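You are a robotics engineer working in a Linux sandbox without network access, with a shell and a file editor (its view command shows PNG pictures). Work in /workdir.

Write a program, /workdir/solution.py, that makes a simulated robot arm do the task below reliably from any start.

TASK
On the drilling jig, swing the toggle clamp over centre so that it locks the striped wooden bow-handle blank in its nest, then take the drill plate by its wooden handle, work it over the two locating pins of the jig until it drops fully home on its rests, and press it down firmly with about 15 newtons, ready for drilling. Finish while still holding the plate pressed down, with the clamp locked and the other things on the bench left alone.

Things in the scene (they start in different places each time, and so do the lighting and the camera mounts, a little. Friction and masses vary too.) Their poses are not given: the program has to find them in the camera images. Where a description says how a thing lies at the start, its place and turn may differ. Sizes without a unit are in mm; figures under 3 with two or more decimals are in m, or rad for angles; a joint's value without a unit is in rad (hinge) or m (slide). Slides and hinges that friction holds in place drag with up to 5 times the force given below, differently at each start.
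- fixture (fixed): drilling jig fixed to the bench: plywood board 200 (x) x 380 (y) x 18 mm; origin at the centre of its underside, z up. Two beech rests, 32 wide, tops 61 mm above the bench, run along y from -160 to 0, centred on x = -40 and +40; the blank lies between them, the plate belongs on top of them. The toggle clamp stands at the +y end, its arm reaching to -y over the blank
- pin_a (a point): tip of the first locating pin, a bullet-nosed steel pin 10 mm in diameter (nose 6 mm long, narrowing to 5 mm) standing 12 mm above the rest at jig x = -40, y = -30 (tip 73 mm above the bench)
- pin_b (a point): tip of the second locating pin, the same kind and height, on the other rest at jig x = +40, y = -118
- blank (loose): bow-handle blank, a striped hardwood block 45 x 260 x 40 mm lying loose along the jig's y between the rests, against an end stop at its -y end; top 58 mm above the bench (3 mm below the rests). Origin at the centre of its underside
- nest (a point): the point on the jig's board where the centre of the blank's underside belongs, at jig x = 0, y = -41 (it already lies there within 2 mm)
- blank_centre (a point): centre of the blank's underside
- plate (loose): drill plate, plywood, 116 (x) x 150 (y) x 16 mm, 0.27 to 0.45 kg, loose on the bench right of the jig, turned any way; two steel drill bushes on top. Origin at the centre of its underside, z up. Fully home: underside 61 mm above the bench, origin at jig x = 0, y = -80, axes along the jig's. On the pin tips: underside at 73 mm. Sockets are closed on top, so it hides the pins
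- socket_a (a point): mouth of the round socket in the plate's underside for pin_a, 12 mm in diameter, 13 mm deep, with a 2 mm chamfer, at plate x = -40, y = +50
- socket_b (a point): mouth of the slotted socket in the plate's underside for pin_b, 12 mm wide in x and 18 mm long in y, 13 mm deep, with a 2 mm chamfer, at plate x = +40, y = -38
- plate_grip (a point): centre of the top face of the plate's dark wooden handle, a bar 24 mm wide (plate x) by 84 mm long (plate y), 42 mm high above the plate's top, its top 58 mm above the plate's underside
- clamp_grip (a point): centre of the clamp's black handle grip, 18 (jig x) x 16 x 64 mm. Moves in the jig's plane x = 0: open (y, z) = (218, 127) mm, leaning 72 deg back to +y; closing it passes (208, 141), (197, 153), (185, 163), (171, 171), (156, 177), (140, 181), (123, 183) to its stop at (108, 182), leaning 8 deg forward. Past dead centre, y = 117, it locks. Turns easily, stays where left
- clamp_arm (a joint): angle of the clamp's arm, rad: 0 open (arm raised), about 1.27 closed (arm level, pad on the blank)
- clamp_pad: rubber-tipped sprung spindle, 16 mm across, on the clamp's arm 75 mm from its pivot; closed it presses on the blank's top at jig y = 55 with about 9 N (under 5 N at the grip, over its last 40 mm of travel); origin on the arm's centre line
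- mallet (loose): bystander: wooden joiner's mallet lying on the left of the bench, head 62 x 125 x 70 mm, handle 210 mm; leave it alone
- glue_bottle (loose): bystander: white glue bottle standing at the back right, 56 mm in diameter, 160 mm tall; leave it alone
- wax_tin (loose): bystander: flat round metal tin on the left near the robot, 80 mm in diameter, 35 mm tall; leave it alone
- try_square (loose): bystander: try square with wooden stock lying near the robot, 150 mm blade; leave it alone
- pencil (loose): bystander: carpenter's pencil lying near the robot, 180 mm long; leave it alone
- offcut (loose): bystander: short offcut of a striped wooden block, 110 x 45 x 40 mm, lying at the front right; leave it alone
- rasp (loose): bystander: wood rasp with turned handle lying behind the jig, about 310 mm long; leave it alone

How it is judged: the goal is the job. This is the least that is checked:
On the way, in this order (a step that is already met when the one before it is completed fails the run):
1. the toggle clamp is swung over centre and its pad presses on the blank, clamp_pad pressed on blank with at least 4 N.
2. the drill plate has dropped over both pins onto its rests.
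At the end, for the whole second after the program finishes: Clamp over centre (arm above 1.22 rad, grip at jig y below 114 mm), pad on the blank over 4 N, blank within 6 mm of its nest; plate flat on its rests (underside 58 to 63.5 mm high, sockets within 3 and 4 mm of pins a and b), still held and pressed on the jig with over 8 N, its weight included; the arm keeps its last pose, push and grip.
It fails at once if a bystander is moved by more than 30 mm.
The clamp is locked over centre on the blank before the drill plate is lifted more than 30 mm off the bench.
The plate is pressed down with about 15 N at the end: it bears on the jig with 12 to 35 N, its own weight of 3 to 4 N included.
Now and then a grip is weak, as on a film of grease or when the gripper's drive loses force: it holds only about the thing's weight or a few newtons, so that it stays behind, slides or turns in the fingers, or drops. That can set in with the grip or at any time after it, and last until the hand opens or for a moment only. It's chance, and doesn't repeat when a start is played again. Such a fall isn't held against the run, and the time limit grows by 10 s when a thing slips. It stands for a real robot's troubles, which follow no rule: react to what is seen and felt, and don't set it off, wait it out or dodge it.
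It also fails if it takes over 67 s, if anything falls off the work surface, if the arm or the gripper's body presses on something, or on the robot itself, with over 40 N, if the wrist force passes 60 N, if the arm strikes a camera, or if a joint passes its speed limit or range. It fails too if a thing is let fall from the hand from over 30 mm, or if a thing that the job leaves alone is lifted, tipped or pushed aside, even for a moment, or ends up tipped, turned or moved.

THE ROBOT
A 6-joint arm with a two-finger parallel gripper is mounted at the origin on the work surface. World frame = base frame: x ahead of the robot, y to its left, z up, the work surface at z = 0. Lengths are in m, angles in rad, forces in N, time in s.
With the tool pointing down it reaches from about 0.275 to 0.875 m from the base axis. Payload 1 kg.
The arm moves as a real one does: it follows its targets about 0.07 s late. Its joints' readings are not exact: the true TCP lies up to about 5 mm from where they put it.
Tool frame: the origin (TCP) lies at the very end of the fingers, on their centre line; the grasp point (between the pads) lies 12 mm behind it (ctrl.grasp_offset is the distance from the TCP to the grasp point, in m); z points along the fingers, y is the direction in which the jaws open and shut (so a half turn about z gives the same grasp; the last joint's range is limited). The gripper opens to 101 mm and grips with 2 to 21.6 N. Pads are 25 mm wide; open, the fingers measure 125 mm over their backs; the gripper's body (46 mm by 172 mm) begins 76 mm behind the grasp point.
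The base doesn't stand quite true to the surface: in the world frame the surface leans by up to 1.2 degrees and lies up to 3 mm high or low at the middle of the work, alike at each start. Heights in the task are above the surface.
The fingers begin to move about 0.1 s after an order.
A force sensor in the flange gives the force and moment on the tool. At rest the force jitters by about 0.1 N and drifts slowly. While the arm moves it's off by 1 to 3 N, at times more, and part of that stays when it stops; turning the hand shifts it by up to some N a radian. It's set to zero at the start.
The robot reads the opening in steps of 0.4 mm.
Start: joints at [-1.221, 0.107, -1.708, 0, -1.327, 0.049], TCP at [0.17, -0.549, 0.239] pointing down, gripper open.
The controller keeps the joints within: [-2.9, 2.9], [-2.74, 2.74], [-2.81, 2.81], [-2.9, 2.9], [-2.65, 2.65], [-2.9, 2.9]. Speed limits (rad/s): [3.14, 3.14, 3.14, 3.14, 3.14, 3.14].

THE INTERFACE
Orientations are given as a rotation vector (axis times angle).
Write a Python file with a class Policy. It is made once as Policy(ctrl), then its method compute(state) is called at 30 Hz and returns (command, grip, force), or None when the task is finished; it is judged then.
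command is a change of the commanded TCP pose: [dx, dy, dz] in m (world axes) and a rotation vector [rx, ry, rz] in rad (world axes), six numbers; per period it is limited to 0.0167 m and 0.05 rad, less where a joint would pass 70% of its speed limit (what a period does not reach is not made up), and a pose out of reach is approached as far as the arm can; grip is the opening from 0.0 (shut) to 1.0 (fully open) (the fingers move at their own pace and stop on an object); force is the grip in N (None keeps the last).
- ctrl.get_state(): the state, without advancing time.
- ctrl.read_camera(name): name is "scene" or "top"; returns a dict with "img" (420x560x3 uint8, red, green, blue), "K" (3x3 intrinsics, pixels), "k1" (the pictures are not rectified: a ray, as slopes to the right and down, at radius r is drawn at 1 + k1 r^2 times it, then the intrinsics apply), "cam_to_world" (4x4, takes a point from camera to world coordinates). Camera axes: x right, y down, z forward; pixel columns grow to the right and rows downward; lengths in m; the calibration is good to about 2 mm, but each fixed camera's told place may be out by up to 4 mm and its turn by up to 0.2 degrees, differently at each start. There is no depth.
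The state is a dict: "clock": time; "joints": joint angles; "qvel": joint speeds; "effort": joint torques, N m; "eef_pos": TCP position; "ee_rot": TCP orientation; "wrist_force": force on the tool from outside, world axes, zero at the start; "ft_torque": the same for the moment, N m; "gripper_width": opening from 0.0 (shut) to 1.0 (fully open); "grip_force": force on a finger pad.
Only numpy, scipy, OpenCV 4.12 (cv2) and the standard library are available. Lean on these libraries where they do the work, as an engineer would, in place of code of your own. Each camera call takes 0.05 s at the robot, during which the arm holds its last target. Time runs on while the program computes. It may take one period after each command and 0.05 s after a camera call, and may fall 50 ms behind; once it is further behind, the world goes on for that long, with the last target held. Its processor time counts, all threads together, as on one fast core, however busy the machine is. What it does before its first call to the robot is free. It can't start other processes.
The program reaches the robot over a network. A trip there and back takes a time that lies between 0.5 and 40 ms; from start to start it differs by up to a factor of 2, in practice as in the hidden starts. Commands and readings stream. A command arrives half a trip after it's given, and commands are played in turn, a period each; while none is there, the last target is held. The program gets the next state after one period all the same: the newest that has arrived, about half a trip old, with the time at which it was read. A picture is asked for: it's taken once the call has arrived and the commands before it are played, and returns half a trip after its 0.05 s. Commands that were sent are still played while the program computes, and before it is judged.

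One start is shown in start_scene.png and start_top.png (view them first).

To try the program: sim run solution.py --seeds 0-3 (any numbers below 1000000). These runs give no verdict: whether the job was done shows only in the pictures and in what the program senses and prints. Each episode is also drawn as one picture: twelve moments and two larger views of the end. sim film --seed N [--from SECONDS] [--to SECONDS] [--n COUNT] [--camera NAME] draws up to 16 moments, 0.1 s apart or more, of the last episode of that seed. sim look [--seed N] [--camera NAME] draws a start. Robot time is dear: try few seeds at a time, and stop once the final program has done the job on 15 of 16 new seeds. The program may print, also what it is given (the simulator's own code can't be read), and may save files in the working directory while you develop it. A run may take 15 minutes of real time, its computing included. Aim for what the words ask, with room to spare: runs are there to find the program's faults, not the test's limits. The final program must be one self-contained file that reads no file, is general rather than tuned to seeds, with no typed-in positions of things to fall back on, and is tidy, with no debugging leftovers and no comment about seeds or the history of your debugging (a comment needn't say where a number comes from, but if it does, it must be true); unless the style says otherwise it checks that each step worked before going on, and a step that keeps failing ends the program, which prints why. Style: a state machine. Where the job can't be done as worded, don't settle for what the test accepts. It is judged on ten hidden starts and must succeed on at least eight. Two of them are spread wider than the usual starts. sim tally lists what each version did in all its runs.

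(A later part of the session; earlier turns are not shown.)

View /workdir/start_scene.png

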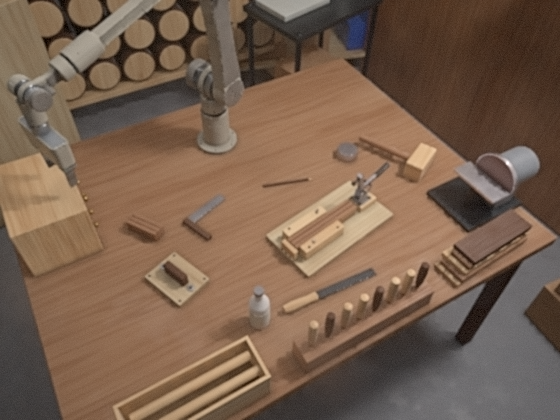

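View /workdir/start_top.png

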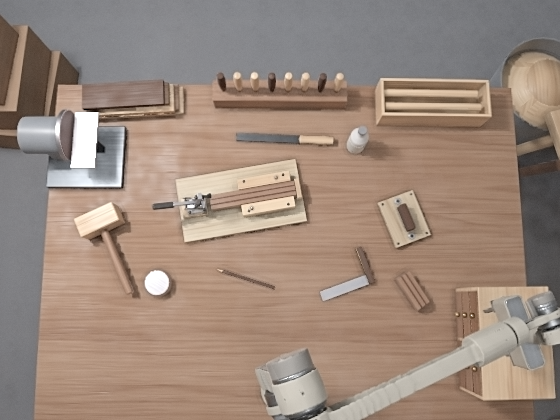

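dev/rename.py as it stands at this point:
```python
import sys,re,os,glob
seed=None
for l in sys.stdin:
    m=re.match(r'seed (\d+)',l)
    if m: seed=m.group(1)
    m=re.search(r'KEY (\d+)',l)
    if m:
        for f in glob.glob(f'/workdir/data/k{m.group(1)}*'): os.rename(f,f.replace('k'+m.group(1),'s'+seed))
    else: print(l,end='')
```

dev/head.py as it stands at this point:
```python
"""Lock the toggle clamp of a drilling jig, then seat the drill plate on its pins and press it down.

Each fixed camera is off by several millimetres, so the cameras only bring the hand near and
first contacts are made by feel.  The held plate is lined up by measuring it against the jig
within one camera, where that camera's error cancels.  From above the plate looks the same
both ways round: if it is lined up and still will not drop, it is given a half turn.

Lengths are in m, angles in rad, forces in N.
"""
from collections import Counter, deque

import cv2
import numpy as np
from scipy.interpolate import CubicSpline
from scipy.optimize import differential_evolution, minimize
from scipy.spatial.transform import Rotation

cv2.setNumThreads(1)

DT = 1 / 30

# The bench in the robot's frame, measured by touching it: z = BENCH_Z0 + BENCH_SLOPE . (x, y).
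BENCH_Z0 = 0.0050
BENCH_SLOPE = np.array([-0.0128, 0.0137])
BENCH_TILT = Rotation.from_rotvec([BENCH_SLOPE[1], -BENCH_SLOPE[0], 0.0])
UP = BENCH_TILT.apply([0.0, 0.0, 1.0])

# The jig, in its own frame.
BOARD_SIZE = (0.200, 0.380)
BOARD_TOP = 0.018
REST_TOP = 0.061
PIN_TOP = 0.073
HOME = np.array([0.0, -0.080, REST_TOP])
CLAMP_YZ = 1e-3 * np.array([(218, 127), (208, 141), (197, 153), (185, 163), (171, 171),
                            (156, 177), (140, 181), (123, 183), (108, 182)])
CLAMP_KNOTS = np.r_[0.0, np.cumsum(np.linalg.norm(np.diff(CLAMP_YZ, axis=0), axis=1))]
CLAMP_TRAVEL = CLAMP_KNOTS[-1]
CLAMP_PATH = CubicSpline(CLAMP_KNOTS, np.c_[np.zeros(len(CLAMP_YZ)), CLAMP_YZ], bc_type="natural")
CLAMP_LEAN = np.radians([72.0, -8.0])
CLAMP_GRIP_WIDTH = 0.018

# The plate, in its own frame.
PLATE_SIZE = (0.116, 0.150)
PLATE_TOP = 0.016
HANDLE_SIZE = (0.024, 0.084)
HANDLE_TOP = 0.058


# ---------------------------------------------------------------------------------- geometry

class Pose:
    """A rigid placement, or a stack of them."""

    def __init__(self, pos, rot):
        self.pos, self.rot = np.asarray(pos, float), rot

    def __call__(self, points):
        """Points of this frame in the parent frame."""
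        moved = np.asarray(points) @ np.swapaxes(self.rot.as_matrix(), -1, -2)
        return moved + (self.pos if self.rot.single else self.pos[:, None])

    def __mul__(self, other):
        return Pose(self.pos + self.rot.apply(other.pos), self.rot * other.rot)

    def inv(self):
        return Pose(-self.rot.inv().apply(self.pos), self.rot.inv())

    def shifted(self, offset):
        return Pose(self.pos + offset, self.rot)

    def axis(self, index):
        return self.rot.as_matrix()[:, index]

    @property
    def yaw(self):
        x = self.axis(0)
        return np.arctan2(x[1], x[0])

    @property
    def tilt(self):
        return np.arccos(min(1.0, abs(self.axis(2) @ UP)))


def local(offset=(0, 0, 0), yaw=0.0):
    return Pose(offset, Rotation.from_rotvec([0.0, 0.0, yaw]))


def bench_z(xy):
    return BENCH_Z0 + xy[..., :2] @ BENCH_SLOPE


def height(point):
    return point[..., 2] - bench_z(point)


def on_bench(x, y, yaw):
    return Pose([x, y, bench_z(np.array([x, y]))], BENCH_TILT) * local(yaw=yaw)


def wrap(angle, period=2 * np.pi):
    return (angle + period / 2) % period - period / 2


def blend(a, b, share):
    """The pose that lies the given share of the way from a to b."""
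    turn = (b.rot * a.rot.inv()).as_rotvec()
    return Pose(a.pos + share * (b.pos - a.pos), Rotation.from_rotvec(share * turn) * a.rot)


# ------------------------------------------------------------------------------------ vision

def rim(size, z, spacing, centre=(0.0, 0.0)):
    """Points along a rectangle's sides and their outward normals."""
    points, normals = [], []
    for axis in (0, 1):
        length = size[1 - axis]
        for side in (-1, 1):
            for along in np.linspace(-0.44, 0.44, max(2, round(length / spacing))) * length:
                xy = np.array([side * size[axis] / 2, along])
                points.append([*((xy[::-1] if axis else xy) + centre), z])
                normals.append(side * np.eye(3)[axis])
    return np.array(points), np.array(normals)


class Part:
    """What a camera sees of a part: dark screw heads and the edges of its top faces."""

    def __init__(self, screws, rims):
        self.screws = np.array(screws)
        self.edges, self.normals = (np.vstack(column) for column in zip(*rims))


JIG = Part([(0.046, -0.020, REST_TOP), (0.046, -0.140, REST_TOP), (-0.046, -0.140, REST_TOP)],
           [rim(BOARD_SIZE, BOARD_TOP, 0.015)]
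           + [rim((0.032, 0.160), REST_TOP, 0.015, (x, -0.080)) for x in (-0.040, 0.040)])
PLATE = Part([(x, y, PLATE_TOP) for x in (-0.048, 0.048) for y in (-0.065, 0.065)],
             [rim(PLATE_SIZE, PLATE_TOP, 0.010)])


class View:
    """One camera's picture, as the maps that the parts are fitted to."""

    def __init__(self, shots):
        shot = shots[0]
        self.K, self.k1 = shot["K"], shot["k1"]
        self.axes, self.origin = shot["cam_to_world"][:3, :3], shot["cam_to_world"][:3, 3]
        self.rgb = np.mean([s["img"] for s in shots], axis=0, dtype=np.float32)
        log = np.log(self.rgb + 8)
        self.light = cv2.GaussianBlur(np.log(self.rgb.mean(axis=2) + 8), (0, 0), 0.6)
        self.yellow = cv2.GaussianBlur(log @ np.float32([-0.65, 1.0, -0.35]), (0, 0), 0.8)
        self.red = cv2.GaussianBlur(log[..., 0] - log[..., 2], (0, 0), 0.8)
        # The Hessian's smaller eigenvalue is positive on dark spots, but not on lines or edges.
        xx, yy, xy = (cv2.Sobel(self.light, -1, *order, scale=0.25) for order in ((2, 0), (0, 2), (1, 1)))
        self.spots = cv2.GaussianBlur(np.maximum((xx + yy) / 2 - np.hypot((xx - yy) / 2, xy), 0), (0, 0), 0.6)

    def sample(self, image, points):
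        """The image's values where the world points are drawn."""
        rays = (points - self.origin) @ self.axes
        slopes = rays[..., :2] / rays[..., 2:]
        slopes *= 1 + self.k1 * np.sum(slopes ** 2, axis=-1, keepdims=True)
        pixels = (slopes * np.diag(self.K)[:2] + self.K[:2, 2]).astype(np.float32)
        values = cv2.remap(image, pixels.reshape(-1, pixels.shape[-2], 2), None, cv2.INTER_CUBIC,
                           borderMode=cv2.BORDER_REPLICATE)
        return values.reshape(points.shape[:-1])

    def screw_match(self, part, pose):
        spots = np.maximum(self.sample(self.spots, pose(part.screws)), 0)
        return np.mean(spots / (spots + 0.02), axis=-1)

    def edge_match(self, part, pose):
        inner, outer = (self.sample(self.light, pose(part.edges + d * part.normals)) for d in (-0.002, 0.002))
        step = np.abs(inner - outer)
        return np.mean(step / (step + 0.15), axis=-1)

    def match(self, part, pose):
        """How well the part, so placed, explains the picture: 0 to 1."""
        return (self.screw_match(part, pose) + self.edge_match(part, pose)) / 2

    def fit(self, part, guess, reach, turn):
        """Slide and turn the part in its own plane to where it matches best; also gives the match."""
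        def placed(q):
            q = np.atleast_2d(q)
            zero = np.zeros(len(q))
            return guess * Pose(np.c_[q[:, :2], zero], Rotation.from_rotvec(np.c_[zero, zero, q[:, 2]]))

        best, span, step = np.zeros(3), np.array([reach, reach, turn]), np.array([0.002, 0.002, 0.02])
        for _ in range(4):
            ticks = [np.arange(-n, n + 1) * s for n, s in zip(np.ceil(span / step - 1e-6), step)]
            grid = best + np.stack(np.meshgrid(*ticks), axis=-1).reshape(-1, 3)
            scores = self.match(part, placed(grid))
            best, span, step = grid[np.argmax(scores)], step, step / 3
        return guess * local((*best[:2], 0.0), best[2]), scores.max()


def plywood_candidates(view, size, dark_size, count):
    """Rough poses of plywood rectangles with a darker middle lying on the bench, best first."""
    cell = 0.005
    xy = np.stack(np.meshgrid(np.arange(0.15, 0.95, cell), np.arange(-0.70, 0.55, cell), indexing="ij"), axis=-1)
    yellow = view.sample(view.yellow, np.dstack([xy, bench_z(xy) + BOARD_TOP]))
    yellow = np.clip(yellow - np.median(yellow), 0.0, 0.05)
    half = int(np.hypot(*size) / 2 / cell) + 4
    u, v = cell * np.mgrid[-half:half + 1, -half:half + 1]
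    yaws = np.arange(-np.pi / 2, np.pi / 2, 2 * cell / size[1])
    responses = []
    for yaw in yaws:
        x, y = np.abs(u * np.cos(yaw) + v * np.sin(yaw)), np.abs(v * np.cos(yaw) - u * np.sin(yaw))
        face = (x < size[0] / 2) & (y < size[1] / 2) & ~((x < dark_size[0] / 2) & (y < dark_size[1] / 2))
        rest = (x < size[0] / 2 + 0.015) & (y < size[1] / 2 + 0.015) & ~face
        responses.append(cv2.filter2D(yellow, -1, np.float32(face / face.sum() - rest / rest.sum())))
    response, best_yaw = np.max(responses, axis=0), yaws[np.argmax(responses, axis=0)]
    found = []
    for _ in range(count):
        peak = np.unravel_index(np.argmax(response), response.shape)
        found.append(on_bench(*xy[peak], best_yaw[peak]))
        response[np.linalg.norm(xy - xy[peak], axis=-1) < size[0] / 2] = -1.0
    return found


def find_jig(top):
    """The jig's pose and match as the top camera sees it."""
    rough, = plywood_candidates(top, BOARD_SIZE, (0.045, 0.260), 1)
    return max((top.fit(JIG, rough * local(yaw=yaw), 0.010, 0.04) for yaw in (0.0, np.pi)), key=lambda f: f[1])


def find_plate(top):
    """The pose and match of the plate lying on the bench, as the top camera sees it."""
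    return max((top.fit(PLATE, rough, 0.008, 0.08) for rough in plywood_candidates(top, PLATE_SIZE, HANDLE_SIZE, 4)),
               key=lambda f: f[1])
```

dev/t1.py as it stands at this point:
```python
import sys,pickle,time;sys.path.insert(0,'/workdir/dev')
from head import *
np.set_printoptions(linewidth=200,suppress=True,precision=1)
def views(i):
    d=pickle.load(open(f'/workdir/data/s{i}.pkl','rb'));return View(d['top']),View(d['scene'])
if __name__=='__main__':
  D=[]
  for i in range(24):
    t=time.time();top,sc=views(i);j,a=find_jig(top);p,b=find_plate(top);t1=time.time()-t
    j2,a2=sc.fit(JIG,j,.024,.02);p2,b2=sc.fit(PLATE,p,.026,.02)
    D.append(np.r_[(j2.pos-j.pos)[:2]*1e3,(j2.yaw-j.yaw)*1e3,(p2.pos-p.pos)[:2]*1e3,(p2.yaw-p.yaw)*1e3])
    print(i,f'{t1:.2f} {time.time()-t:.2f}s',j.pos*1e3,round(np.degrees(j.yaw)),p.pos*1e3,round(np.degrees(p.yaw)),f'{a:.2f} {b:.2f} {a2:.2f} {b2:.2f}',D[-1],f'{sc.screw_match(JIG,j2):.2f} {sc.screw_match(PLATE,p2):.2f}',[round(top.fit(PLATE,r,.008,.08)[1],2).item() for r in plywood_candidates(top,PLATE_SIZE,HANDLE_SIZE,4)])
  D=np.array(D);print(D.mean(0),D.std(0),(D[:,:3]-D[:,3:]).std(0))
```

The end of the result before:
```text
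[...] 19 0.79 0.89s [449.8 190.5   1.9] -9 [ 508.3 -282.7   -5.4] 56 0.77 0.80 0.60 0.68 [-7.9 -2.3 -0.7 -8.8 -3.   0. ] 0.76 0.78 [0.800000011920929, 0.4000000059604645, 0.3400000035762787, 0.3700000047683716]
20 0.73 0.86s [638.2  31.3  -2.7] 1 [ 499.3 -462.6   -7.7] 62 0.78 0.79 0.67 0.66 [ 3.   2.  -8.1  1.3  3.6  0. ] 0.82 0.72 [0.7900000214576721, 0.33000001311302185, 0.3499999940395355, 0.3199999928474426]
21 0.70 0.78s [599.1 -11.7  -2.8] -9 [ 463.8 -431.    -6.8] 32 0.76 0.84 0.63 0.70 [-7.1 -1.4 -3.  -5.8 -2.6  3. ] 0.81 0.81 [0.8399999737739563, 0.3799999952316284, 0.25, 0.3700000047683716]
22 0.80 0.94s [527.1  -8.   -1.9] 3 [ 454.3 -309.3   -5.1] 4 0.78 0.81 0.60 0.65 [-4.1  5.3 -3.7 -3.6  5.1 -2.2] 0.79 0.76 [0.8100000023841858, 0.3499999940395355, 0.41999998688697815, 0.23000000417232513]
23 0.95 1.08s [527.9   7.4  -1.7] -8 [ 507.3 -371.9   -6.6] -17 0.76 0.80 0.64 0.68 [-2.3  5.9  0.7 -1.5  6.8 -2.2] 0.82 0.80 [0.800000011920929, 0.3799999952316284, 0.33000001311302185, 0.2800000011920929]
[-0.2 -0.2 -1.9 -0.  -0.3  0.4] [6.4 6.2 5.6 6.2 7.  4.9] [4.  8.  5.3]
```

```bash
cd /workdir; cat > dev/t2.py <<'E'
from t1 import *
a=views(18)[0];b=views(10)[1];c=views(1)[1];d=views(6)[1]
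def row(v,x0,y0,w=200,h=140):
    cr=lambda m:cv2.resize(np.clip(m[y0:y0+h,x0:x0+w],0,255).astype(np.uint8),None,fx=3,fy=3,interpolation=cv2.INTER_CUBIC)
    g=lambda m:cv2.cvtColor(cr(m),cv2.COLOR_GRAY2BGR)
    return np.hstack([cr(v.rgb)[...,::-1],g((v.yellow-np.median(v.yellow))*2000+60),g(v.spots*3000)])
cv2.imwrite('/workdir/pics/y.png',np.vstack([row(a,270,130),row(b,200,150),row(c,220,110),row(d,130,170)]))
E
cd dev; python3 t2.py
```

View /workdir/pics/y.png

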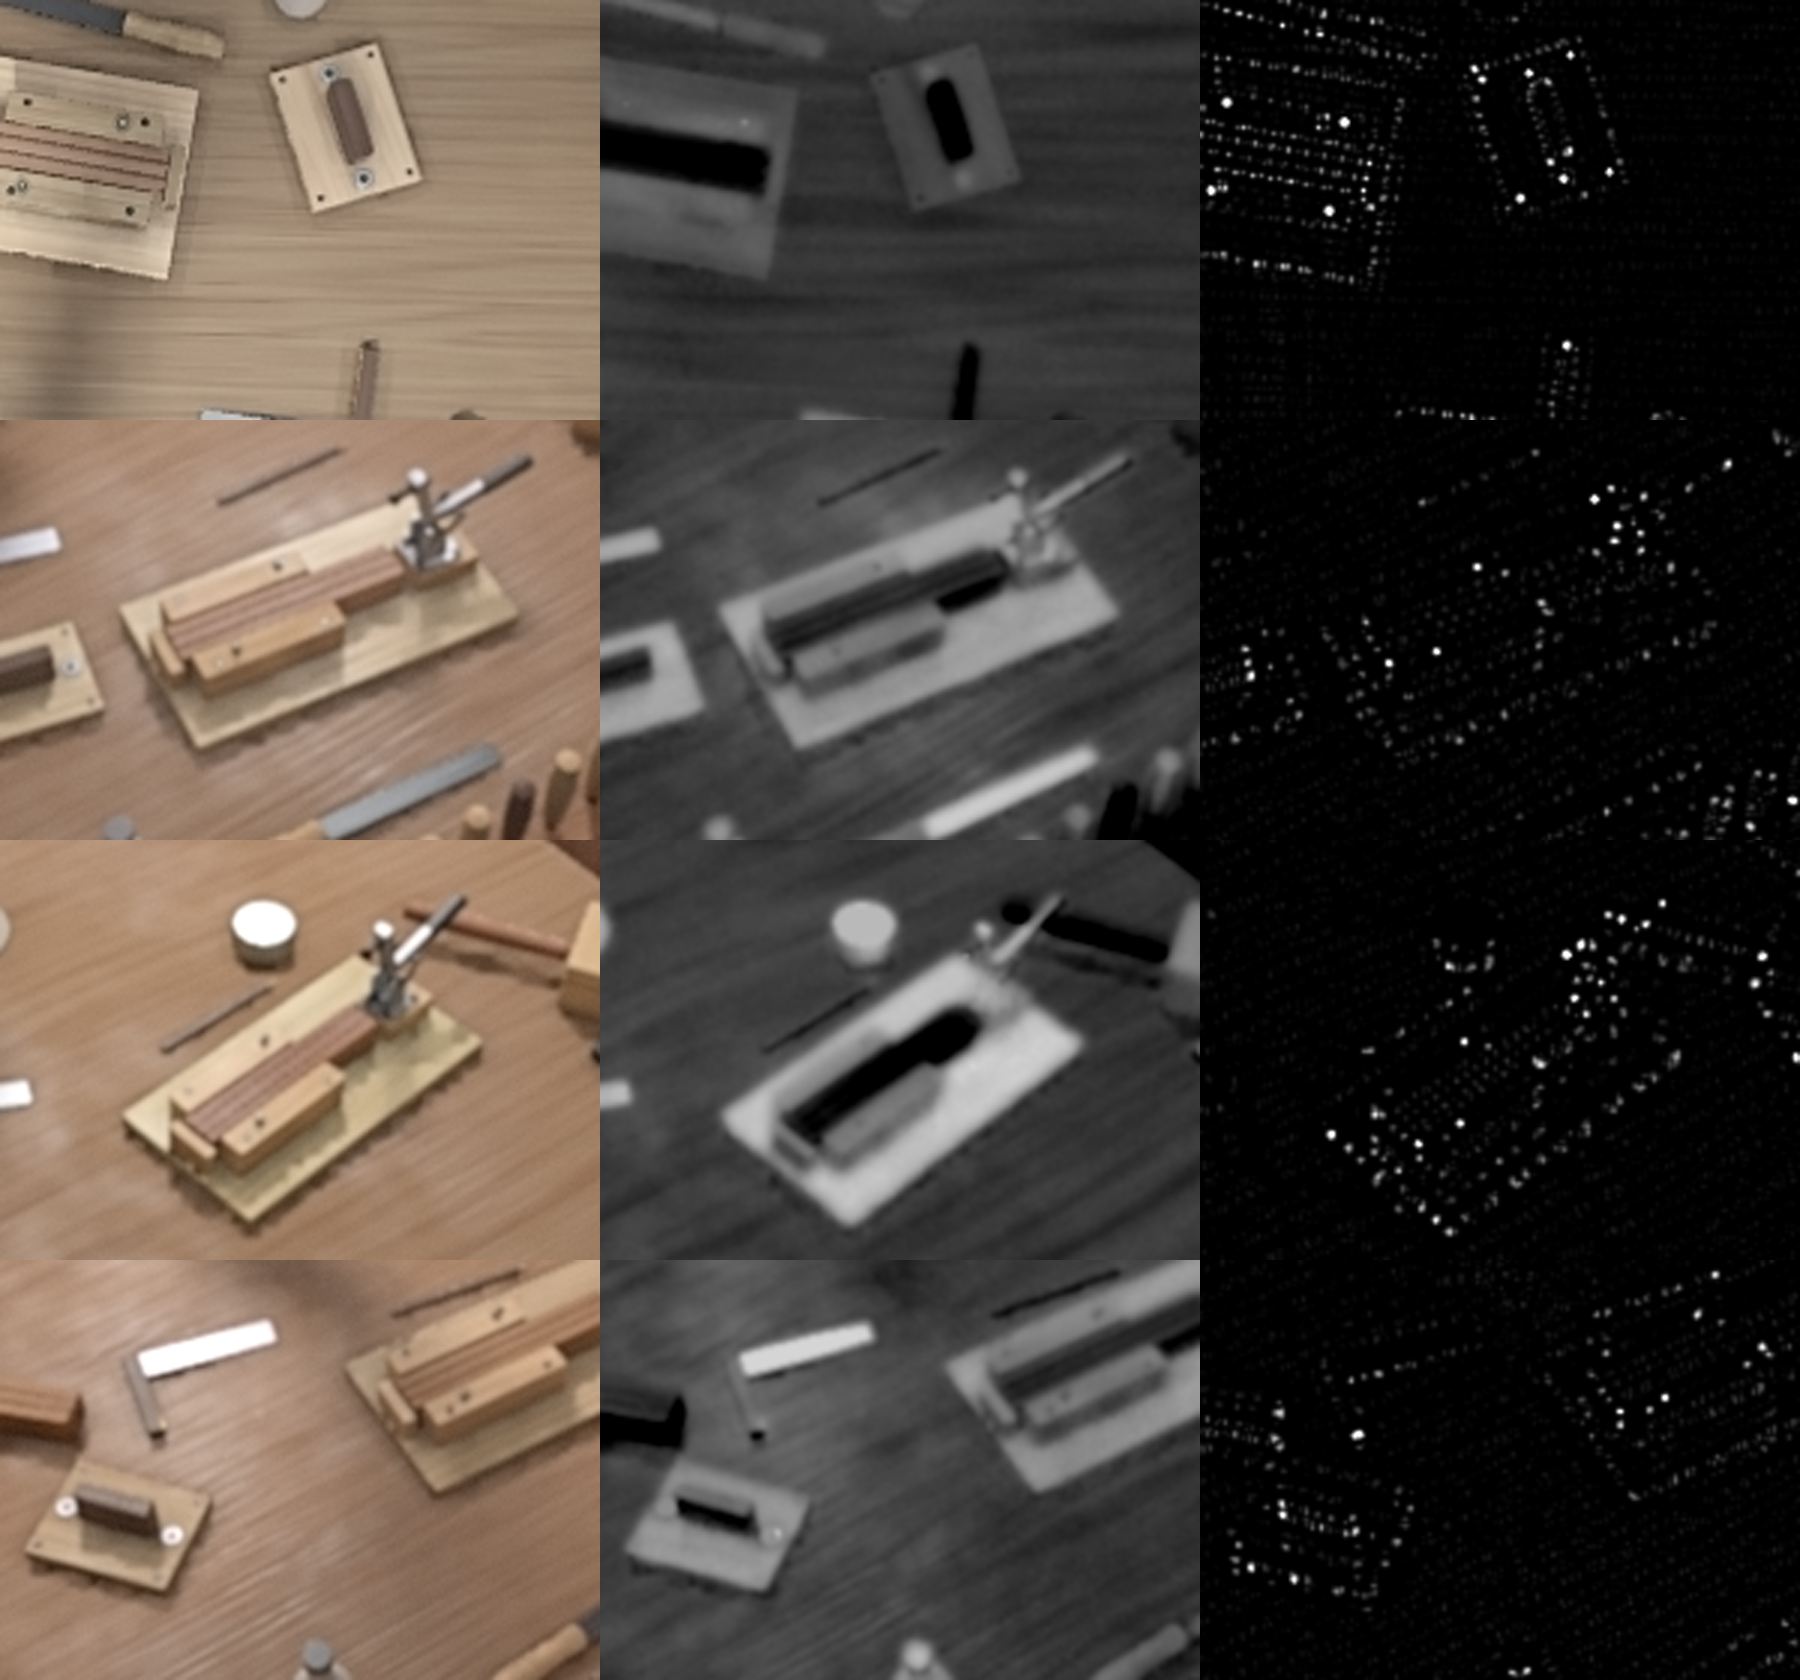

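```bash
cd /workdir; python3 - <<'E'
s=open('dev/head.py').read()
i=s.index('# ------------------------------------------------------------------------------------ vision')
s=s[:i]+'''# ------------------------------------------------------------------------------------ vision

def rim(size, z, spacing, centre=(0.0, 0.0)):
    """Points along a rectangle's sides and their outward normals."""
    points, normals = [], []
    for axis in (0, 1):
        length = size[1 - axis]
        for side in (-1, 1):
            for along in np.linspace(-0.44, 0.44, round(length / spacing)) * length:
                xy = np.array([side * size[axis] / 2, along])
                points.append([*((xy[::-1] if axis else xy) + centre), z])
                normals.append(side * np.eye(3)[axis])
    return np.array(points), np.array(normals)


class Part:
    """A plywood slab with dark screw heads, a dark bar along its middle and perhaps further edges."""

    def __init__(self, size, top, bar, screws, more_rims=()):
        self.size, self.top, self.bar, self.screws = size, top, bar, np.array(screws)
        self.outline, self.outward = rim(size, top, size[1] / 16)
        self.edges, self.normals = map(np.vstack, zip((self.outline, self.outward), *more_rims))


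JIG = Part(BOARD_SIZE, BOARD_TOP, BLANK_SIZE,
           [(0.046, -0.020, REST_TOP), (0.046, -0.140, REST_TOP), (-0.046, -0.140, REST_TOP)],
           [rim((0.032, 0.160), REST_TOP, 0.015, (x, -0.080)) for x in (-0.040, 0.040)])
PLATE = Part(PLATE_SIZE, PLATE_TOP, HANDLE_SIZE,
             [(x, y, PLATE_TOP) for x in (-0.048, 0.048) for y in (-0.065, 0.065)])


def soft(value, half):
    """Squash a response into 0..1, so that no one strong feature outvotes the rest."""
    value = np.maximum(value, 0.0)
    return value / (value + half)


class View:
    """One camera's picture, as the maps that the parts are fitted to."""

    def __init__(self, shots):
        shot = shots[0]
        self.K, self.k1 = shot["K"], shot["k1"]
        self.axes, self.origin = shot["cam_to_world"][:3, :3], shot["cam_to_world"][:3, 3]
        rgb = np.mean([s["img"] for s in shots], axis=0, dtype=np.float32) + 8
        log = np.log(rgb)
        self.light = cv2.GaussianBlur(np.log(rgb.mean(axis=2)), (0, 0), 0.6)
        self.yellow = cv2.GaussianBlur(log @ np.float32([-0.65, 1.0, -0.35]), (0, 0), 0.8)
        self.brown = cv2.GaussianBlur(log[..., 0] - log[..., 2], (0, 0), 0.8)
        # The Hessian's smaller eigenvalue is positive on dark spots, but not on lines or edges.
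        xx, yy, xy = (cv2.Sobel(self.light, -1, *order, scale=0.25) for order in ((2, 0), (0, 2), (1, 1)))
        self.spots = cv2.GaussianBlur(np.maximum((xx + yy) / 2 - np.hypot((xx - yy) / 2, xy), 0), (0, 0), 0.6)

    def sample(self, image, points):
        """The image's values where the world points are drawn."""
        rays = np.float32((points - self.origin) @ self.axes)
        x, y = rays[..., 0] / rays[..., 2], rays[..., 1] / rays[..., 2]
        stretch = 1 + np.float32(self.k1) * (x * x + y * y)
        (fx, _, cx), (_, fy, cy), _ = np.float32(self.K)
        values = cv2.remap(image, np.atleast_2d(fx * x * stretch + cx), np.atleast_2d(fy * y * stretch + cy),
                           cv2.INTER_CUBIC, borderMode=cv2.BORDER_REPLICATE)
        return values.reshape(x.shape)

    def step(self, image, pose, points, normals, gap):
        """How much the image falls outwards across the given edge points."""
        return self.sample(image, pose(points - gap * normals)) - self.sample(image, pose(points + gap * normals))

    def cues(self, part, poses):
        """For each of a stack of poses: how well screws, edges and the colour outline agree."""
        screws = soft(self.sample(self.spots, poses(part.screws)), 0.02)
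        edges = soft(np.abs(self.step(self.light, poses, part.edges, part.normals, 0.002)), 0.15)
        # A side that faces the camera is plywood down to its foot.
        eye = poses.rot[0].inv().apply(self.origin - poses.pos[0])
        outline = part.outline.copy()
        outline[np.sum((eye - outline) * part.outward, axis=1) > 0, 2] = 0.0
        colour = soft(self.step(self.yellow, poses, outline, part.outward, 0.004), 0.03)
        return np.array([cue.mean(axis=-1) for cue in (screws, edges, colour)])

    def match(self, part, poses):
        """How well the part, placed at each of the poses, explains the picture: 0 to 1."""
        return np.array([0.3, 0.45, 0.25]) @ self.cues(part, poses)

    def fit(self, part, guess, reach, turn):
        """Slide and turn the part in its own plane to where it matches best; also gives the match."""
        best, span, step = np.zeros(3), np.array([reach, reach, turn]), np.array([0.002, 0.002, 0.02])
        for _ in range(4):
            ticks = [np.arange(-n, n + 1) * s for n, s in zip(np.ceil(span / step - 1e-6), step)]
            grid = best + np.stack(np.meshgrid(*ticks), axis=-1).reshape(-1, 3)
            scores = self.match(part, guess * Pose(grid * [1, 1, 0], Rotation.from_rotvec(grid * [0, 0, 1])))
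            best, span, step = grid[np.argmax(scores)], step, step / 2.5
        return guess * local((*best[:2], 0.0), best[2]), scores.max()


def bench_grid(cell, xs=(0.15, 0.95), ys=(-0.70, 0.55)):
    xy = np.stack(np.meshgrid(np.arange(*xs, cell), np.arange(*ys, cell), indexing="ij"), axis=-1)
    return np.dstack([xy, bench_z(xy)])


def rough_poses(top, part, yaws, count):
    """Likely places of a part lying on the bench, from colour, brightness and screws."""
    cell = 0.005
    grid = bench_grid(cell)
    yellow, light = (top.sample(image, grid + part.top * UP) for image in (top.yellow, top.light))
    plywood = np.clip((yellow - np.median(yellow)) / 0.04, -1, 1) + np.clip((light - np.median(light)) / 0.3, -1, 1)
    spots = soft(top.sample(cv2.dilate(top.spots, np.ones((3, 3))), grid + part.screws[0, 2] * UP), 0.05)
    half = int(np.hypot(*part.size) / 2 / cell) + 4
    u, v = cell * np.mgrid[-half:half + 1, -half:half + 1]
    responses = []
    for yaw in yaws:
        x, y = np.abs(u * np.cos(yaw) + v * np.sin(yaw)), np.abs(v * np.cos(yaw) - u * np.sin(yaw))
        slab, bar, around = ((x < w / 2) & (y < l / 2) for w, l in (part.size, part.bar, np.add(part.size, 0.03)))
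        face, ring = slab & ~bar, around & ~slab
        colour = np.float32(face / face.sum() - ring / ring.sum() * 0.7 - bar / bar.sum() * 0.3)
        response = 0.6 * cv2.filter2D(plywood, -1, colour)
        for shift in np.round(local(yaw=yaw)(part.screws)[:, :2] / cell).astype(int):
            response += np.roll(spots, -shift, axis=(0, 1)) / len(part.screws)
        responses.append(response)
    response, best_yaw = np.max(responses, axis=0), yaws[np.argmax(responses, axis=0)]
    for _ in range(count):
        peak = np.unravel_index(np.argmax(response), response.shape)
        yield on_bench(*grid[peak][:2], best_yaw[peak])
        response[np.linalg.norm(grid - grid[peak], axis=-1) < 0.03] = -np.inf


def find_on_bench(top, part, yaws):
    """The pose and match of a part lying on the bench, as the top camera sees it."""
    return max((top.fit(part, rough, 0.008, 0.06) for rough in rough_poses(top, part, yaws, 3)), key=lambda f: f[1])


def find_bottle(views):
    """The foot of the glue bottle: the one upright column that is white in both cameras."""
    grid = bench_grid(0.005, (0.35, 0.90), (-0.60, 0.10))
    tint = np.max([view.sample(view.brown, grid + z * UP) / np.median(view.sample(view.brown, grid))
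                   for view in views for z in (0.03, 0.06, 0.09, 0.12)], axis=0)
    tint = cv2.GaussianBlur(tint, (0, 0), 2.0)
    return grid[np.unravel_index(np.argmin(tint), tint.shape)], tint.min()
'''
s=s.replace("REST_TOP = 0.061","BLANK_SIZE = (0.045, 0.260)\nREST_TOP = 0.061")
open('dev/head.py','w').write(s)
E
cat > dev/t1.py <<'E'
import sys,pickle,time;sys.path.insert(0,'/workdir/dev')
from head import *
np.set_printoptions(linewidth=220,suppress=True,precision=1)
def views(i):
    d=pickle.load(open(f'/workdir/data/s{i}.pkl','rb'));return View(d['top']),View(d['scene'])
def st(p):return Pose(p.pos[None],Rotation.concatenate([p.rot]))
if __name__=='__main__':
  D=[]
  for i in range(24):
    t=time.time();top,sc=views(i);j,a=find_on_bench(top,JIG,np.arange(-1,1,.04));p,b=find_on_bench(top,PLATE,np.arange(-1.57,1.57,.08));t1=time.time()-t
    j2,a2=sc.fit(JIG,j,.024,.02);p2,b2=sc.fit(PLATE,p,.026,.02);bo,w=find_bottle([top,sc])
    D.append(np.r_[(j2.pos-j.pos)[:2]*1e3,(j2.yaw-j.yaw)*1e3,(p2.pos-p.pos)[:2]*1e3,(p2.yaw-p.yaw)*1e3])
    print(i,f'{t1:.2f} {time.time()-t:.2f}s',f'{a:.2f} {b:.2f} {a2:.2f} {b2:.2f}',D[-1],(sc.cues(JIG,st(j2)).T*100).round(),(sc.cues(PLATE,st(p2)).T*100).round(),[int(100*top.fit(PLATE,r,.008,.08)[1]) for r in rough_poses(top,PLATE,np.arange(-1.57,1.57,.08),3)],'bottle',bo[:2]*1e3,round(float(w),2),p.inv()(bo)[:2]*1e3)
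  D=np.array(D);print(D.mean(0),D.std(0),(D[:,:3]-D[:,3:]).mean(0),(D[:,:3]-D[:,3:]).std(0))
E
python3 dev/t1.py
```

```text
0 0.50 0.61s 0.68 0.72 0.49 0.57 [-14.4   3.1   4.8 -12.5   2.    0.6] [[71. 43. 31.]] [[71. 57. 40.]] [71, 39, 25] bottle [ 740. -250.] 0.43 [274.3 -17.9]
1 0.52 0.59s 0.68 0.72 0.44 0.67 [ 4.1 -7.4  0.   4.7 -8.2 -2.6] [[38. 48. 46.]] [[77. 67. 54.]] [71, 40, 30] bottle [ 695. -240.] 0.5 [-17.3 131.9]
2 0.50 0.60s 0.70 0.77 0.55 0.60 [-8.2  4.  -1.9 -6.7  4.6  0. ] [[80. 45. 42.]] [[74. 57. 49.]] [76, 42, 28] bottle [ 725. -240.] 0.41 [ 223.  -108.7]
3 0.56 0.66s 0.69 0.70 0.53 0.61 [-0.7  1.9  1.9 -0.7  3.   3.2] [[80. 43. 38.]] [[77. 58. 45.]] [69, 40, 26] bottle [ 755. -210.] 0.46 [106.6 286. ]
4 0.43 0.51s 0.65 0.70 0.57 0.52 [-2.5  4.3  6.1 -0.6  2.4  5.4] [[81. 48. 42.]] [[71. 44. 43.]] [69, 29, 31] bottle [ 780. -225.] 0.57 [200.1 209. ]
5 0.42 0.52s 0.70 0.72 0.55 0.68 [-3.2 -2.2 12.  -1.  -2.4  8. ] [[78. 47. 42.]] [[82. 65. 56.]] [72, 41, 26] bottle [ 735. -270.] 0.46 [-70.3 178. ]
6 0.41 0.48s 0.66 0.68 0.50 0.46 [ 1.2  2.9  0.   1.9  1.6 -4.8] [[72. 45. 32.]] [[42. 55. 35.]] [67, 40, 30] bottle [ 725. -275.] 0.6 [135.8 275. ]
7 0.53 0.62s 0.67 0.71 0.50 0.61 [-2.5  5.  -6.7 -4.9  4.1 -6.1] [[79. 38. 38.]] [[80. 54. 49.]] [71, 40, 23] bottle [ 765. -250.] 0.36 [246.5  44.3]
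8 0.46 0.54s 0.68 0.70 0.54 0.58 [ 7.  -1.3 -6.1  5.8  0.1  3.2] [[78. 46. 37.]] [[77. 56. 40.]] [70, 34, 40] bottle [ 715. -280.] 0.59 [ 163.3 -170.3]
9 0.50 0.61s 0.67 0.72 0.58 0.67 [-9.1  3.   4.5 -7.8  3.3  9.3] [[79. 50. 47.]] [[81. 65. 54.]] [72, 30, 33] bottle [ 700. -255.] 0.61 [  64.9 -152.4]
10 0.62 0.75s 0.69 0.75 0.31 0.59 [ 2.6  3.4 12.   3.1  3.7  6.1] [[ 6. 46. 33.]] [[68. 60. 45.]] [75, 39, 27] bottle [ 720. -245.] 0.49 [266.2  37.3]
11 0.47 0.55s 0.68 0.71 0.53 0.59 [ 0.6 -1.3 -4.8 -0.4 -1.6  1.3] [[80. 46. 35.]] [[68. 60. 45.]] [70, 41, 40] bottle [ 710. -285.] 0.59 [ 184.  -177.4]
12 0.45 0.56s 0.68 0.72 0.55 0.60 [ 5.  -4.8 -3.2  5.  -4.4  2.9] [[80. 46. 42.]] [[75. 57. 48.]] [71, 33, 41] bottle [ 740. -195.] 0.38 [269.1 -29. ]
13 0.42 0.49s 0.62 0.69 0.48 0.57 [-4.7 -1.2  4.5 -4.8 -0.6  1.3] [[76. 46. 20.]] [[75. 63. 25.]] [69, 37, 39] bottle [ 740. -235.] 0.46 [   6.2 -242.2]
14 0.40 0.47s 0.68 0.74 0.54 0.62 [-1.1  1.3 -1.3  0.1  1.6  0. ] [[80. 41. 45.]] [[80. 55. 52.]] [73, 37, 26] bottle [ 745. -285.] 0.36 [ 266.9 -185.3]
15 0.60 0.71s 0.63 0.65 0.49 0.59 [ 1.7  0.  -1.3  1.2 -0.7 -6.1] [[80. 38. 33.]] [[79. 54. 41.]] [65, 39, 15] bottle [ 740. -280.] 0.43 [155.2 -56.5]
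16 0.54 0.69s 0.68 0.70 0.58 0.64 [ 3.8  8.6  0.   4.7  9.4 -4.8] [[81. 48. 49.]] [[77. 62. 50.]] [69, 33, 36] bottle [ 745. -245.] 0.47 [311. 200.]
17 0.64 0.76s 0.66 0.69 0.54 0.64 [ 7.1 -6.5  7.7  7.8 -6.6 -0.6] [[76. 47. 39.]] [[80. 63. 47.]] [68, 38, 29] bottle [ 710. -260.] 0.47 [161.3  58.9]
18 0.54 0.61s 0.61 0.65 0.49 0.52 [ 5.3  0.3 -9.3  4.   0.7  1.9] [[78. 48. 16.]] [[71. 58. 17.]] [64, 37, 33] bottle [ 765. -225.] 0.56 [-10.  146.5]
19 0.43 0.52s 0.68 0.72 0.53 0.62 [-8.3 -2.1 -1.3 -8.8 -2.7 -1.9] [[76. 43. 43.]] [[78. 57. 51.]] [71, 26, 19] bottle [ 770. -235.] 0.49 [ 185.2 -191.1]
20 0.47 0.59s 0.69 0.70 0.60 0.61 [ 2.7  2.2 -6.1  1.1  3.6  0. ] [[82. 52. 47.]] [[71. 61. 48.]] [69, 38, 29] bottle [ 735. -280.] 0.5 [ 271.5 -122.8]
21 0.62 0.75s 0.67 0.75 0.57 0.65 [-7.6 -1.9  1.9 -5.9 -2.6  5.4] [[81. 44. 50.]] [[81. 59. 56.]] [75, 29, 38] bottle [ 760. -270.] 0.43 [336.5 -19.5]
22 0.49 0.60s 0.70 0.74 0.54 0.60 [-4.3  5.2 -1.9 -3.7  5.  -1.9] [[79. 38. 50.]] [[76. 53. 53.]] [74, 37, 24] bottle [ 740. -290.] 0.36 [286.1   0.9]
23 0.66 0.79s 0.67 0.70 0.56 0.61 [-2.1  6.   0.  -1.6  6.8  3.2] [[82. 44. 45.]] [[80. 55. 48.]] [70, 39, 29] bottle [ 765. -270.] 0.48 [216.2 173.3]
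[-1.2  0.9  0.5 -0.8  0.9  1. ] [5.5 3.9 5.4 5.1 4.  4.1] [-0.3  0.  -0.5] [1.2 0.8 5. ]
```

```bash
cd /workdir; cat > dev/body.py <<'E'


def find_clamp_grip(views, jig):
    """How far along its path the clamp's black grip is, and its contrast there."""
    travel = np.arange(-0.010, CLAMP_TRAVEL + 0.012, 0.001)
    lean = np.interp(travel, (0.0, CLAMP_TRAVEL), CLAMP_LEAN)
    along, across = (np.c_[0 * lean, np.sin(a), np.cos(a)][:, None] for a in (lean, lean + np.pi / 2))
    bar = CLAMP_PATH(travel)[:, None] + np.linspace(-0.022, 0.022, 9)[:, None] * along
    scene = views[1]
    middle, back, front = (scene.sample(scene.light, jig(bar + d * across)).mean(axis=1) for d in (0.0, 0.018, -0.018))
    contrast = (back + front) / 2 - middle
    return travel[np.argmax(contrast)], contrast.max()


# ------------------------------------------------------------------------------------- robot

MAX_OPENING = 0.101
FULL_GRIP = 21.6
TRAVEL_HEIGHT = 0.26
CARRY_HEIGHT = PIN_TOP + 0.012
PRESS = 15.0
FINGERS_DOWN = Pose(np.zeros(3), Rotation.from_euler("xz", [np.pi, np.pi / 2]))


def wrist_angle(hand):
    """About where the last joint stands with the hand pointing down in this pose."""
    return wrap(np.arctan2(hand.pos[1], hand.pos[0]) - hand.yaw)


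def deadband(vector, width):
    size = np.linalg.norm(vector)
    return vector * max(0.0, 1 - width / size) if size else vector


class Arm:
    """Keeps the commanded pose and grip.  Its motions are generators that yield once a period."""

    def __init__(self):
        self.state = self.target = self.sent = None
        self.opening, self.squeeze = MAX_OPENING, FULL_GRIP
        self.forces = deque(maxlen=8)
        self.zero = np.zeros(6)

    def update(self, state):
        self.state = state
        self.forces.append(np.r_[state["wrist_force"], state["ft_torque"]])
        if self.target is None:
            self.target = self.sent = self.pose

    def command(self):
        change = np.r_[self.target.pos - self.sent.pos, (self.target.rot * self.sent.rot.inv()).as_rotvec()]
        self.sent = self.target
        return change, self.opening / MAX_OPENING, self.squeeze

    @property
    def pose(self):
        return Pose(self.state["eef_pos"], Rotation.from_rotvec(self.state["ee_rot"]))

    @property
    def width(self):
        return self.state["gripper_width"] * MAX_OPENING

    def wrench(self, samples=3):
        return np.mean(list(self.forces)[-samples:], axis=0) - self.zero

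    @property
    def force(self):
        return self.wrench()[:3]

    def nudge(self, offset):
        self.target = self.target.shifted(offset)

    def wait(self, seconds):
        for _ in range(round(seconds / DT)):
            yield

    def settle(self):
        """Wait until the arm stands still."""
        trail = deque(maxlen=5)
        for _ in range(round(1.2 / DT)):
            yield
            trail.append(self.pose.pos)
            if len(trail) == trail.maxlen and np.ptp(trail, axis=0).max() < 0.0004:
                return

    def resync(self):
        """At rest in free air the arm is where it is told to be, so take its pose as the target."""
        yield from self.settle()
        self.target = self.sent = self.pose

    def tare(self):
        yield from self.settle()
        yield from self.wait(0.13)
        self.zero = np.mean(self.forces, axis=0)

    def glide(self, goal, speed=0.45, spin=1.4):
        """Move smoothly to the goal, turning the way that keeps the last joint within its range."""
        start = self.target
        swing = wrap(np.arctan2(goal.pos[1], goal.pos[0]) - np.arctan2(start.pos[1], start.pos[0]))
        twist = wrist_angle(goal) - wrist_angle(start)
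        turn = (swing - twist) * UP
        unturned = Pose(goal.pos, Rotation.from_rotvec(-turn) * goal.rot)
        angle = max(abs(twist), np.linalg.norm(turn)) + (unturned.rot * start.rot.inv()).magnitude()
        distance = np.linalg.norm(goal.pos - start.pos)
        seconds = max(np.pi / 2 * max(distance / speed, angle / spin), 1.8 * np.sqrt(distance), 0.2)
        for phase in np.linspace(0, np.pi, round(seconds / DT) + 1)[1:]:
            share = (1 - np.cos(phase)) / 2
            between = blend(start, unturned, share)
            self.target = Pose(between.pos, Rotation.from_rotvec(share * turn) * between.rot)
            yield

    def rise(self, level=TRAVEL_HEIGHT):
        climb = level - height(self.target.pos)
        if climb > 0.005:
            yield from self.glide(self.target.shifted(climb * UP))

    def touch(self, direction, distance, force, speed=0.025):
        """Creep along the direction until it resists with the force; False if it never does."""
        for _ in range(round(distance / speed / DT)):
            if self.force @ direction < -force:
                return True
            self.nudge(direction * speed * DT)
            yield
        return False

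    def open(self, opening):
        self.opening = opening
        for _ in range(round(1.5 / DT)):
            yield
            if abs(self.width - opening) < 0.004:
                return

    def pinch(self, width, squeeze):
        """Close on a bar, giving way sideways to centre on it; True if it is between the fingers."""
        jaw = self.target.axis(1)
        self.opening, self.squeeze = 0.0, 8.0
        widths = deque(maxlen=6)
        for tick in range(round(2.5 / DT)):
            self.nudge(deadband(jaw * (self.force @ jaw), 1.0) * 0.003 * DT)
            yield
            widths.append(self.width)
            if tick > 10 and np.ptp(widths) < 0.0005 and abs(self.force @ jaw) < 2.5:
                break
        self.squeeze = squeeze
        yield from self.wait(0.25)
        return abs(self.width - width) < 0.004


# ----------------------------------------------------------------------------- state machine

class GiveUp(Exception):
    """A step has failed too often."""


class Policy:
    """Each state is a generator that yields once a period and returns the next state."""

    def __init__(self, ctrl):
        self.ctrl = ctrl
        self.arm = Arm()
        self.tries = Counter()
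        self.camera_shift = {"top": np.zeros(3), "scene": np.zeros(3)}
        self.jig = self.plate = self.bottle = None
        self.clamp_at = 0.0
        self.in_hand = None
        self.enter(self.survey)

    def enter(self, state):
        self.state, self.steps = state, state()

    def compute(self, state):
        self.arm.update(state)
        while True:
            try:
                next(self.steps)
                return self.arm.command()
            except StopIteration as end:
                if end.value is None:
                    return None
                self.enter(end.value)
            except GiveUp as reason:
                print(f"Giving up: {reason}.")
                return None

    def retry(self, trouble, limit):
        self.tries[trouble] += 1
        if self.tries[trouble] >= limit:
            raise GiveUp(f"{trouble} ({limit} times)")
        print(f"{self.arm.state['clock']:.1f} s: {trouble}")

    def look(self, frames=2):
        views = []
        for name, shift in self.camera_shift.items():
            views.append(View([self.ctrl.read_camera(name) for _ in range(frames)]))
            views[-1].origin = views[-1].origin + shift
        return views

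    def hand_on(self, frame):
        """The hand pointing down at a frame's origin with its jaws along x, the nearer way round."""
        return min((frame * local(yaw=yaw) * FINGERS_DOWN for yaw in (0.0, np.pi)),
                   key=lambda hand: abs(wrist_angle(hand) - wrist_angle(self.arm.target)) + 10 * (abs(wrist_angle(hand)) > 2.5))

    def survey(self):
        views = top, scene = self.look(3)
        jig, jig_match = find_on_bench(top, JIG, np.arange(-1.0, 1.0, 0.04))
        plate, plate_match = find_on_bench(top, PLATE, np.arange(-np.pi / 2, np.pi / 2, 0.08))
        jig_scene, _ = scene.fit(JIG, jig, 0.024, 0.02)
        self.jig = blend(jig, jig_scene, 0.4)
        self.camera_shift = {"top": self.jig.pos - jig.pos, "scene": self.jig.pos - jig_scene.pos}
        self.plate = plate.shifted(self.camera_shift["top"])
        self.bottle, _ = find_bottle(views)
        yield from self.arm.resync()
        return self.pinch_clamp

    def clamp_point(self, travel):
        return self.jig(CLAMP_PATH(travel))

    def pinch_clamp(self):
        arm = self.arm
        hand = self.hand_on(Pose(self.clamp_point(self.clamp_at) - self.ctrl.grasp_offset * UP, self.jig.rot))
        arm.opening = 0.055
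        yield from arm.glide(hand.shifted((TRAVEL_HEIGHT - height(hand.pos)) * UP), speed=0.47)
        yield from arm.resync()
        yield from arm.glide(hand, speed=0.25)
        yield from arm.tare()
        held = yield from arm.pinch(CLAMP_GRIP_WIDTH, 16.0)
        return self.swing_clamp if held else self.check_clamp

    def swing_clamp(self):
        arm = self.arm
        travel, speed = self.clamp_at, 0.0
        while travel < CLAMP_TRAVEL + 0.020:
            ahead = self.jig.rot.apply(CLAMP_PATH(min(travel, CLAMP_TRAVEL), 1))
            ahead /= np.linalg.norm(ahead)
            resistance = -arm.force @ ahead
            if travel > CLAMP_TRAVEL - 0.012 and resistance > 13.0:
                break
            speed = min(speed + 0.2 * DT, 0.07 if travel < CLAMP_TRAVEL - 0.025 else 0.025)
            travel += speed * DT
            arm.nudge(ahead * speed * DT + deadband(arm.force + resistance * ahead, 2.0) * 0.002 * DT)
            yield
        yield from arm.glide(Pose(arm.pose.pos, arm.target.rot))
        return self.check_clamp

    def check_clamp(self):
        arm = self.arm
        yield from arm.open(0.055)
        yield from arm.rise()
        yield from arm.wait(0.2)
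        self.clamp_at, contrast = find_clamp_grip(self.look(), self.jig)
        print('clamp', CLAMP_PATH(self.clamp_at), contrast)
        return self.grasp_plate

    def grasp_plate(self):
        arm = self.arm
        hand = self.hand_on(self.plate * local((0, 0, PLATE_TOP)))
        arm.opening = 0.060
        yield from arm.glide(hand.shifted((TRAVEL_HEIGHT - height(hand.pos)) * UP))
        yield from arm.glide(hand.shifted(0.012 * UP), speed=0.3)
        yield from arm.tare()
        yield from arm.touch(-UP, 0.025, 2.0)
        yield from arm.wait(0.1)
        contact = arm.pose.pos
        print('plate touch', height(contact))
        yield from arm.glide(arm.target.shifted(((contact - arm.target.pos) @ UP + 0.002) * UP))
        yield from arm.tare()
        held = yield from arm.pinch(HANDLE_SIZE[0], FULL_GRIP)
        print('held', held, arm.width, arm.state['grip_force'])
        self.look()
        self.in_hand = arm.pose.inv() * Pose(self.plate.pos + (contact - hand.pos), self.plate.rot)
        return self.carry

    def carry(self):
        arm = self.arm
        yield from arm.glide(arm.target.shifted(CARRY_HEIGHT * UP), speed=0.2)
        yield from arm.settle()
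        print('weight', arm.wrench(8))
        self.look()
        hover = self.jig * local((*HOME[:2], CARRY_HEIGHT))
        goals = [hover * local(yaw=yaw) * self.in_hand.inv() for yaw in (0.0, np.pi)]
        yield from arm.glide(min(goals, key=lambda g: abs(wrist_angle(g) - wrist_angle(arm.target))), speed=0.3)
        return self.align

    def align(self):
        arm = self.arm
        yield from arm.settle()
        top, scene = self.look(3)
        guess = arm.pose * self.in_hand
        seen, match = scene.fit(PLATE, guess, 0.020, 0.02)
        self.held = (guess, seen)
        rel = self.jig.inv() * seen
        print('align', rel.pos, rel.yaw, match)
        move = self.jig.rot.apply([*(HOME - rel.pos)[:2], PIN_TOP + 0.005 - rel.pos[2]])
        yield from arm.glide(arm.target.shifted(move))
        return self.seat

    def seat(self):
        arm = self.arm
        yield from arm.tare()
        for tick in range(90):
            force = arm.force
            load = force @ UP
            arm.nudge(-UP * np.clip((7.0 - load) * 0.004, -0.02, 0.02) * DT + deadband(force - load * UP, 1.0) * 0.002 * DT)
            yield
        h = height((arm.pose * self.in_hand).pos)
        print('seat', h, arm.force)
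        self.look(3)
        if h < 0.067:
            return self.press
        self.retry("the plate did not drop", 2)
        return self.half_turn

    def half_turn(self):
        arm = self.arm
        yield from arm.glide(arm.target.shifted(0.014 * UP))
        yield from arm.glide(arm.target * self.in_hand * local(yaw=np.pi) * self.in_hand.inv())
        return self.align

    def press(self):
        arm = self.arm
        for tick in range(75):
            force = arm.force
            load = force @ UP
            arm.nudge(-UP * np.clip((PRESS + 3.5 - load) * 0.0012, -0.02, 0.02) * DT)
            yield
        print('press', arm.force, height((arm.pose * self.in_hand).pos))
        yield from arm.wait(1.0)
        print('press', arm.force)
E
cat > dev/tail.py <<'E'


import pickle as _pk
_P=Policy
class _Ctrl:
    def __init__(s,c,o): s.c=c;s.o=o;s.grasp_offset=c.grasp_offset
    def get_state(s): return s.c.get_state()
    def read_camera(s,n):
        r=s.c.read_camera(n);s.o.shots[-1][n].append(r);return r
class Policy(_P):
    def __init__(s,c):
        s.shots=[];s.log=[];s.key=None
        np.set_printoptions(precision=4,suppress=True,linewidth=200)
        super().__init__(_Ctrl(c,s))
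    def look(s,*a,**k):
        m=lambda p:None if p is None else (p.pos,p.rot.as_rotvec())
        s.shots.append(dict(top=[],scene=[],state=s.state.__name__,st=s.arm.state,jig=m(s.jig),plate=m(s.plate),in_hand=m(s.in_hand),shift=dict(s.camera_shift)))
        v=super().look(*a,**k)
        if s.key is None: s.key=int(abs(s.shots[0]['top'][0]['cam_to_world'][0,3])*1e7);print('KEY',s.key)
        return v
    def enter(s,st):
        if s.arm.state: print(f"[{s.arm.state['clock']:.1f}] {st.__name__}")
        super().enter(st)
    def compute(s,st):
        try: r=super().compute(st)
        except Exception:
            import traceback;print(traceback.format_exc());r=None
        s.log.append(dict(st,name=s.state.__name__,p=s.arm.target.pos,R=s.arm.target.rot.as_rotvec(),zero=s.arm.zero))
        if r is None or st['clock']>66 and not getattr(s,'dumped',0):
            s.dumped=1;_pk.dump(dict(log=s.log,shots=s.shots),open(f'/workdir/data/k{s.key}_run.pkl','wb'))
        return r
E
cat > dev/go.sh <<'E'
cd /workdir; cat dev/head.py dev/body.py > solution.py; cat solution.py dev/tail.py $2 > dev/dbg.py; sim run dev/dbg.py --seeds $1 | python3 dev/rename.py
E
bash dev/go.sh 0,3
```

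```text
seed 0: ran (41.77 s, 0.25 s of it while the program computed)
  peaks (forces smoothed over 0.04 s; joint_speed as a share of its limit): {'wrist_N': 14.86, 'joint_speed': 0.44}
  printed:
    [0.9] pinch_clamp
    [7.4] swing_clamp
    [11.1] check_clamp
    clamp [0.     0.113  0.1825] 0.91698456
    [12.2] grasp_plate
    plate touch 0.015716789712307777
    held True 0.02393361127655351 21.60236120223999
    [18.4] carry
    weight [ 0.0184  0.4195 -3.5065  0.0435 -0.0031 -0.0056]
    [21.9] align
    align [-0.0061 -0.0808  0.085 ] 0.018351117353708254 0.35617351830005645
    [23.0] seat
    seat 0.07273149243552424 [-1.3925 -0.6157  8.0008]
    26.8 s: the plate did not drop
    [26.8] half_turn
    [31.1] align
    align [ 0.0045 -0.0673  0.0868] 3.133417772114066 0.38764676451683044
    [32.0] seat
    seat 0.060799562166436824 [2.9795 0.6767 5.8598]
    [36.4] press
    press [-2.8124  0.379  18.6006] 0.060703750652313135
    press [-2.7762  0.2921 18.5759]
seed 3: ran (33.45 s, 0.24 s of it while the program computed)
  peaks (forces smoothed over 0.04 s; joint_speed as a share of its limit): {'wrist_N': 15.72, 'joint_speed': 0.38}
  printed:
    [0.9] pinch_clamp
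    [6.9] swing_clamp
    [10.5] check_clamp
    clamp [0.    0.108 0.182] 1.1996078
    [11.7] grasp_plate
    plate touch 0.015405501640010175
    held True 0.02393361127655351 21.54600977897644
    [18.4] carry
    weight [-0.1897  0.1734 -4.0944  0.0057 -0.0069  0.0022]
    [22.8] align
    align [-0.0008 -0.0811  0.0851] -0.016584342839842635 0.3885792501270771
    [23.9] seat
    seat 0.060769004548045846 [ 1.1732 -0.7794  7.0846]
    [28.1] press
    press [-3.9499  1.5658 18.6752] 0.06072564607692122
    press [-3.9766  1.5289 18.7052]
seed 0 drawn, picture: /workdir/pics/film_30_0.png
seed 3 drawn, picture: /workdir/pics/film_30_3.png
2 run
```

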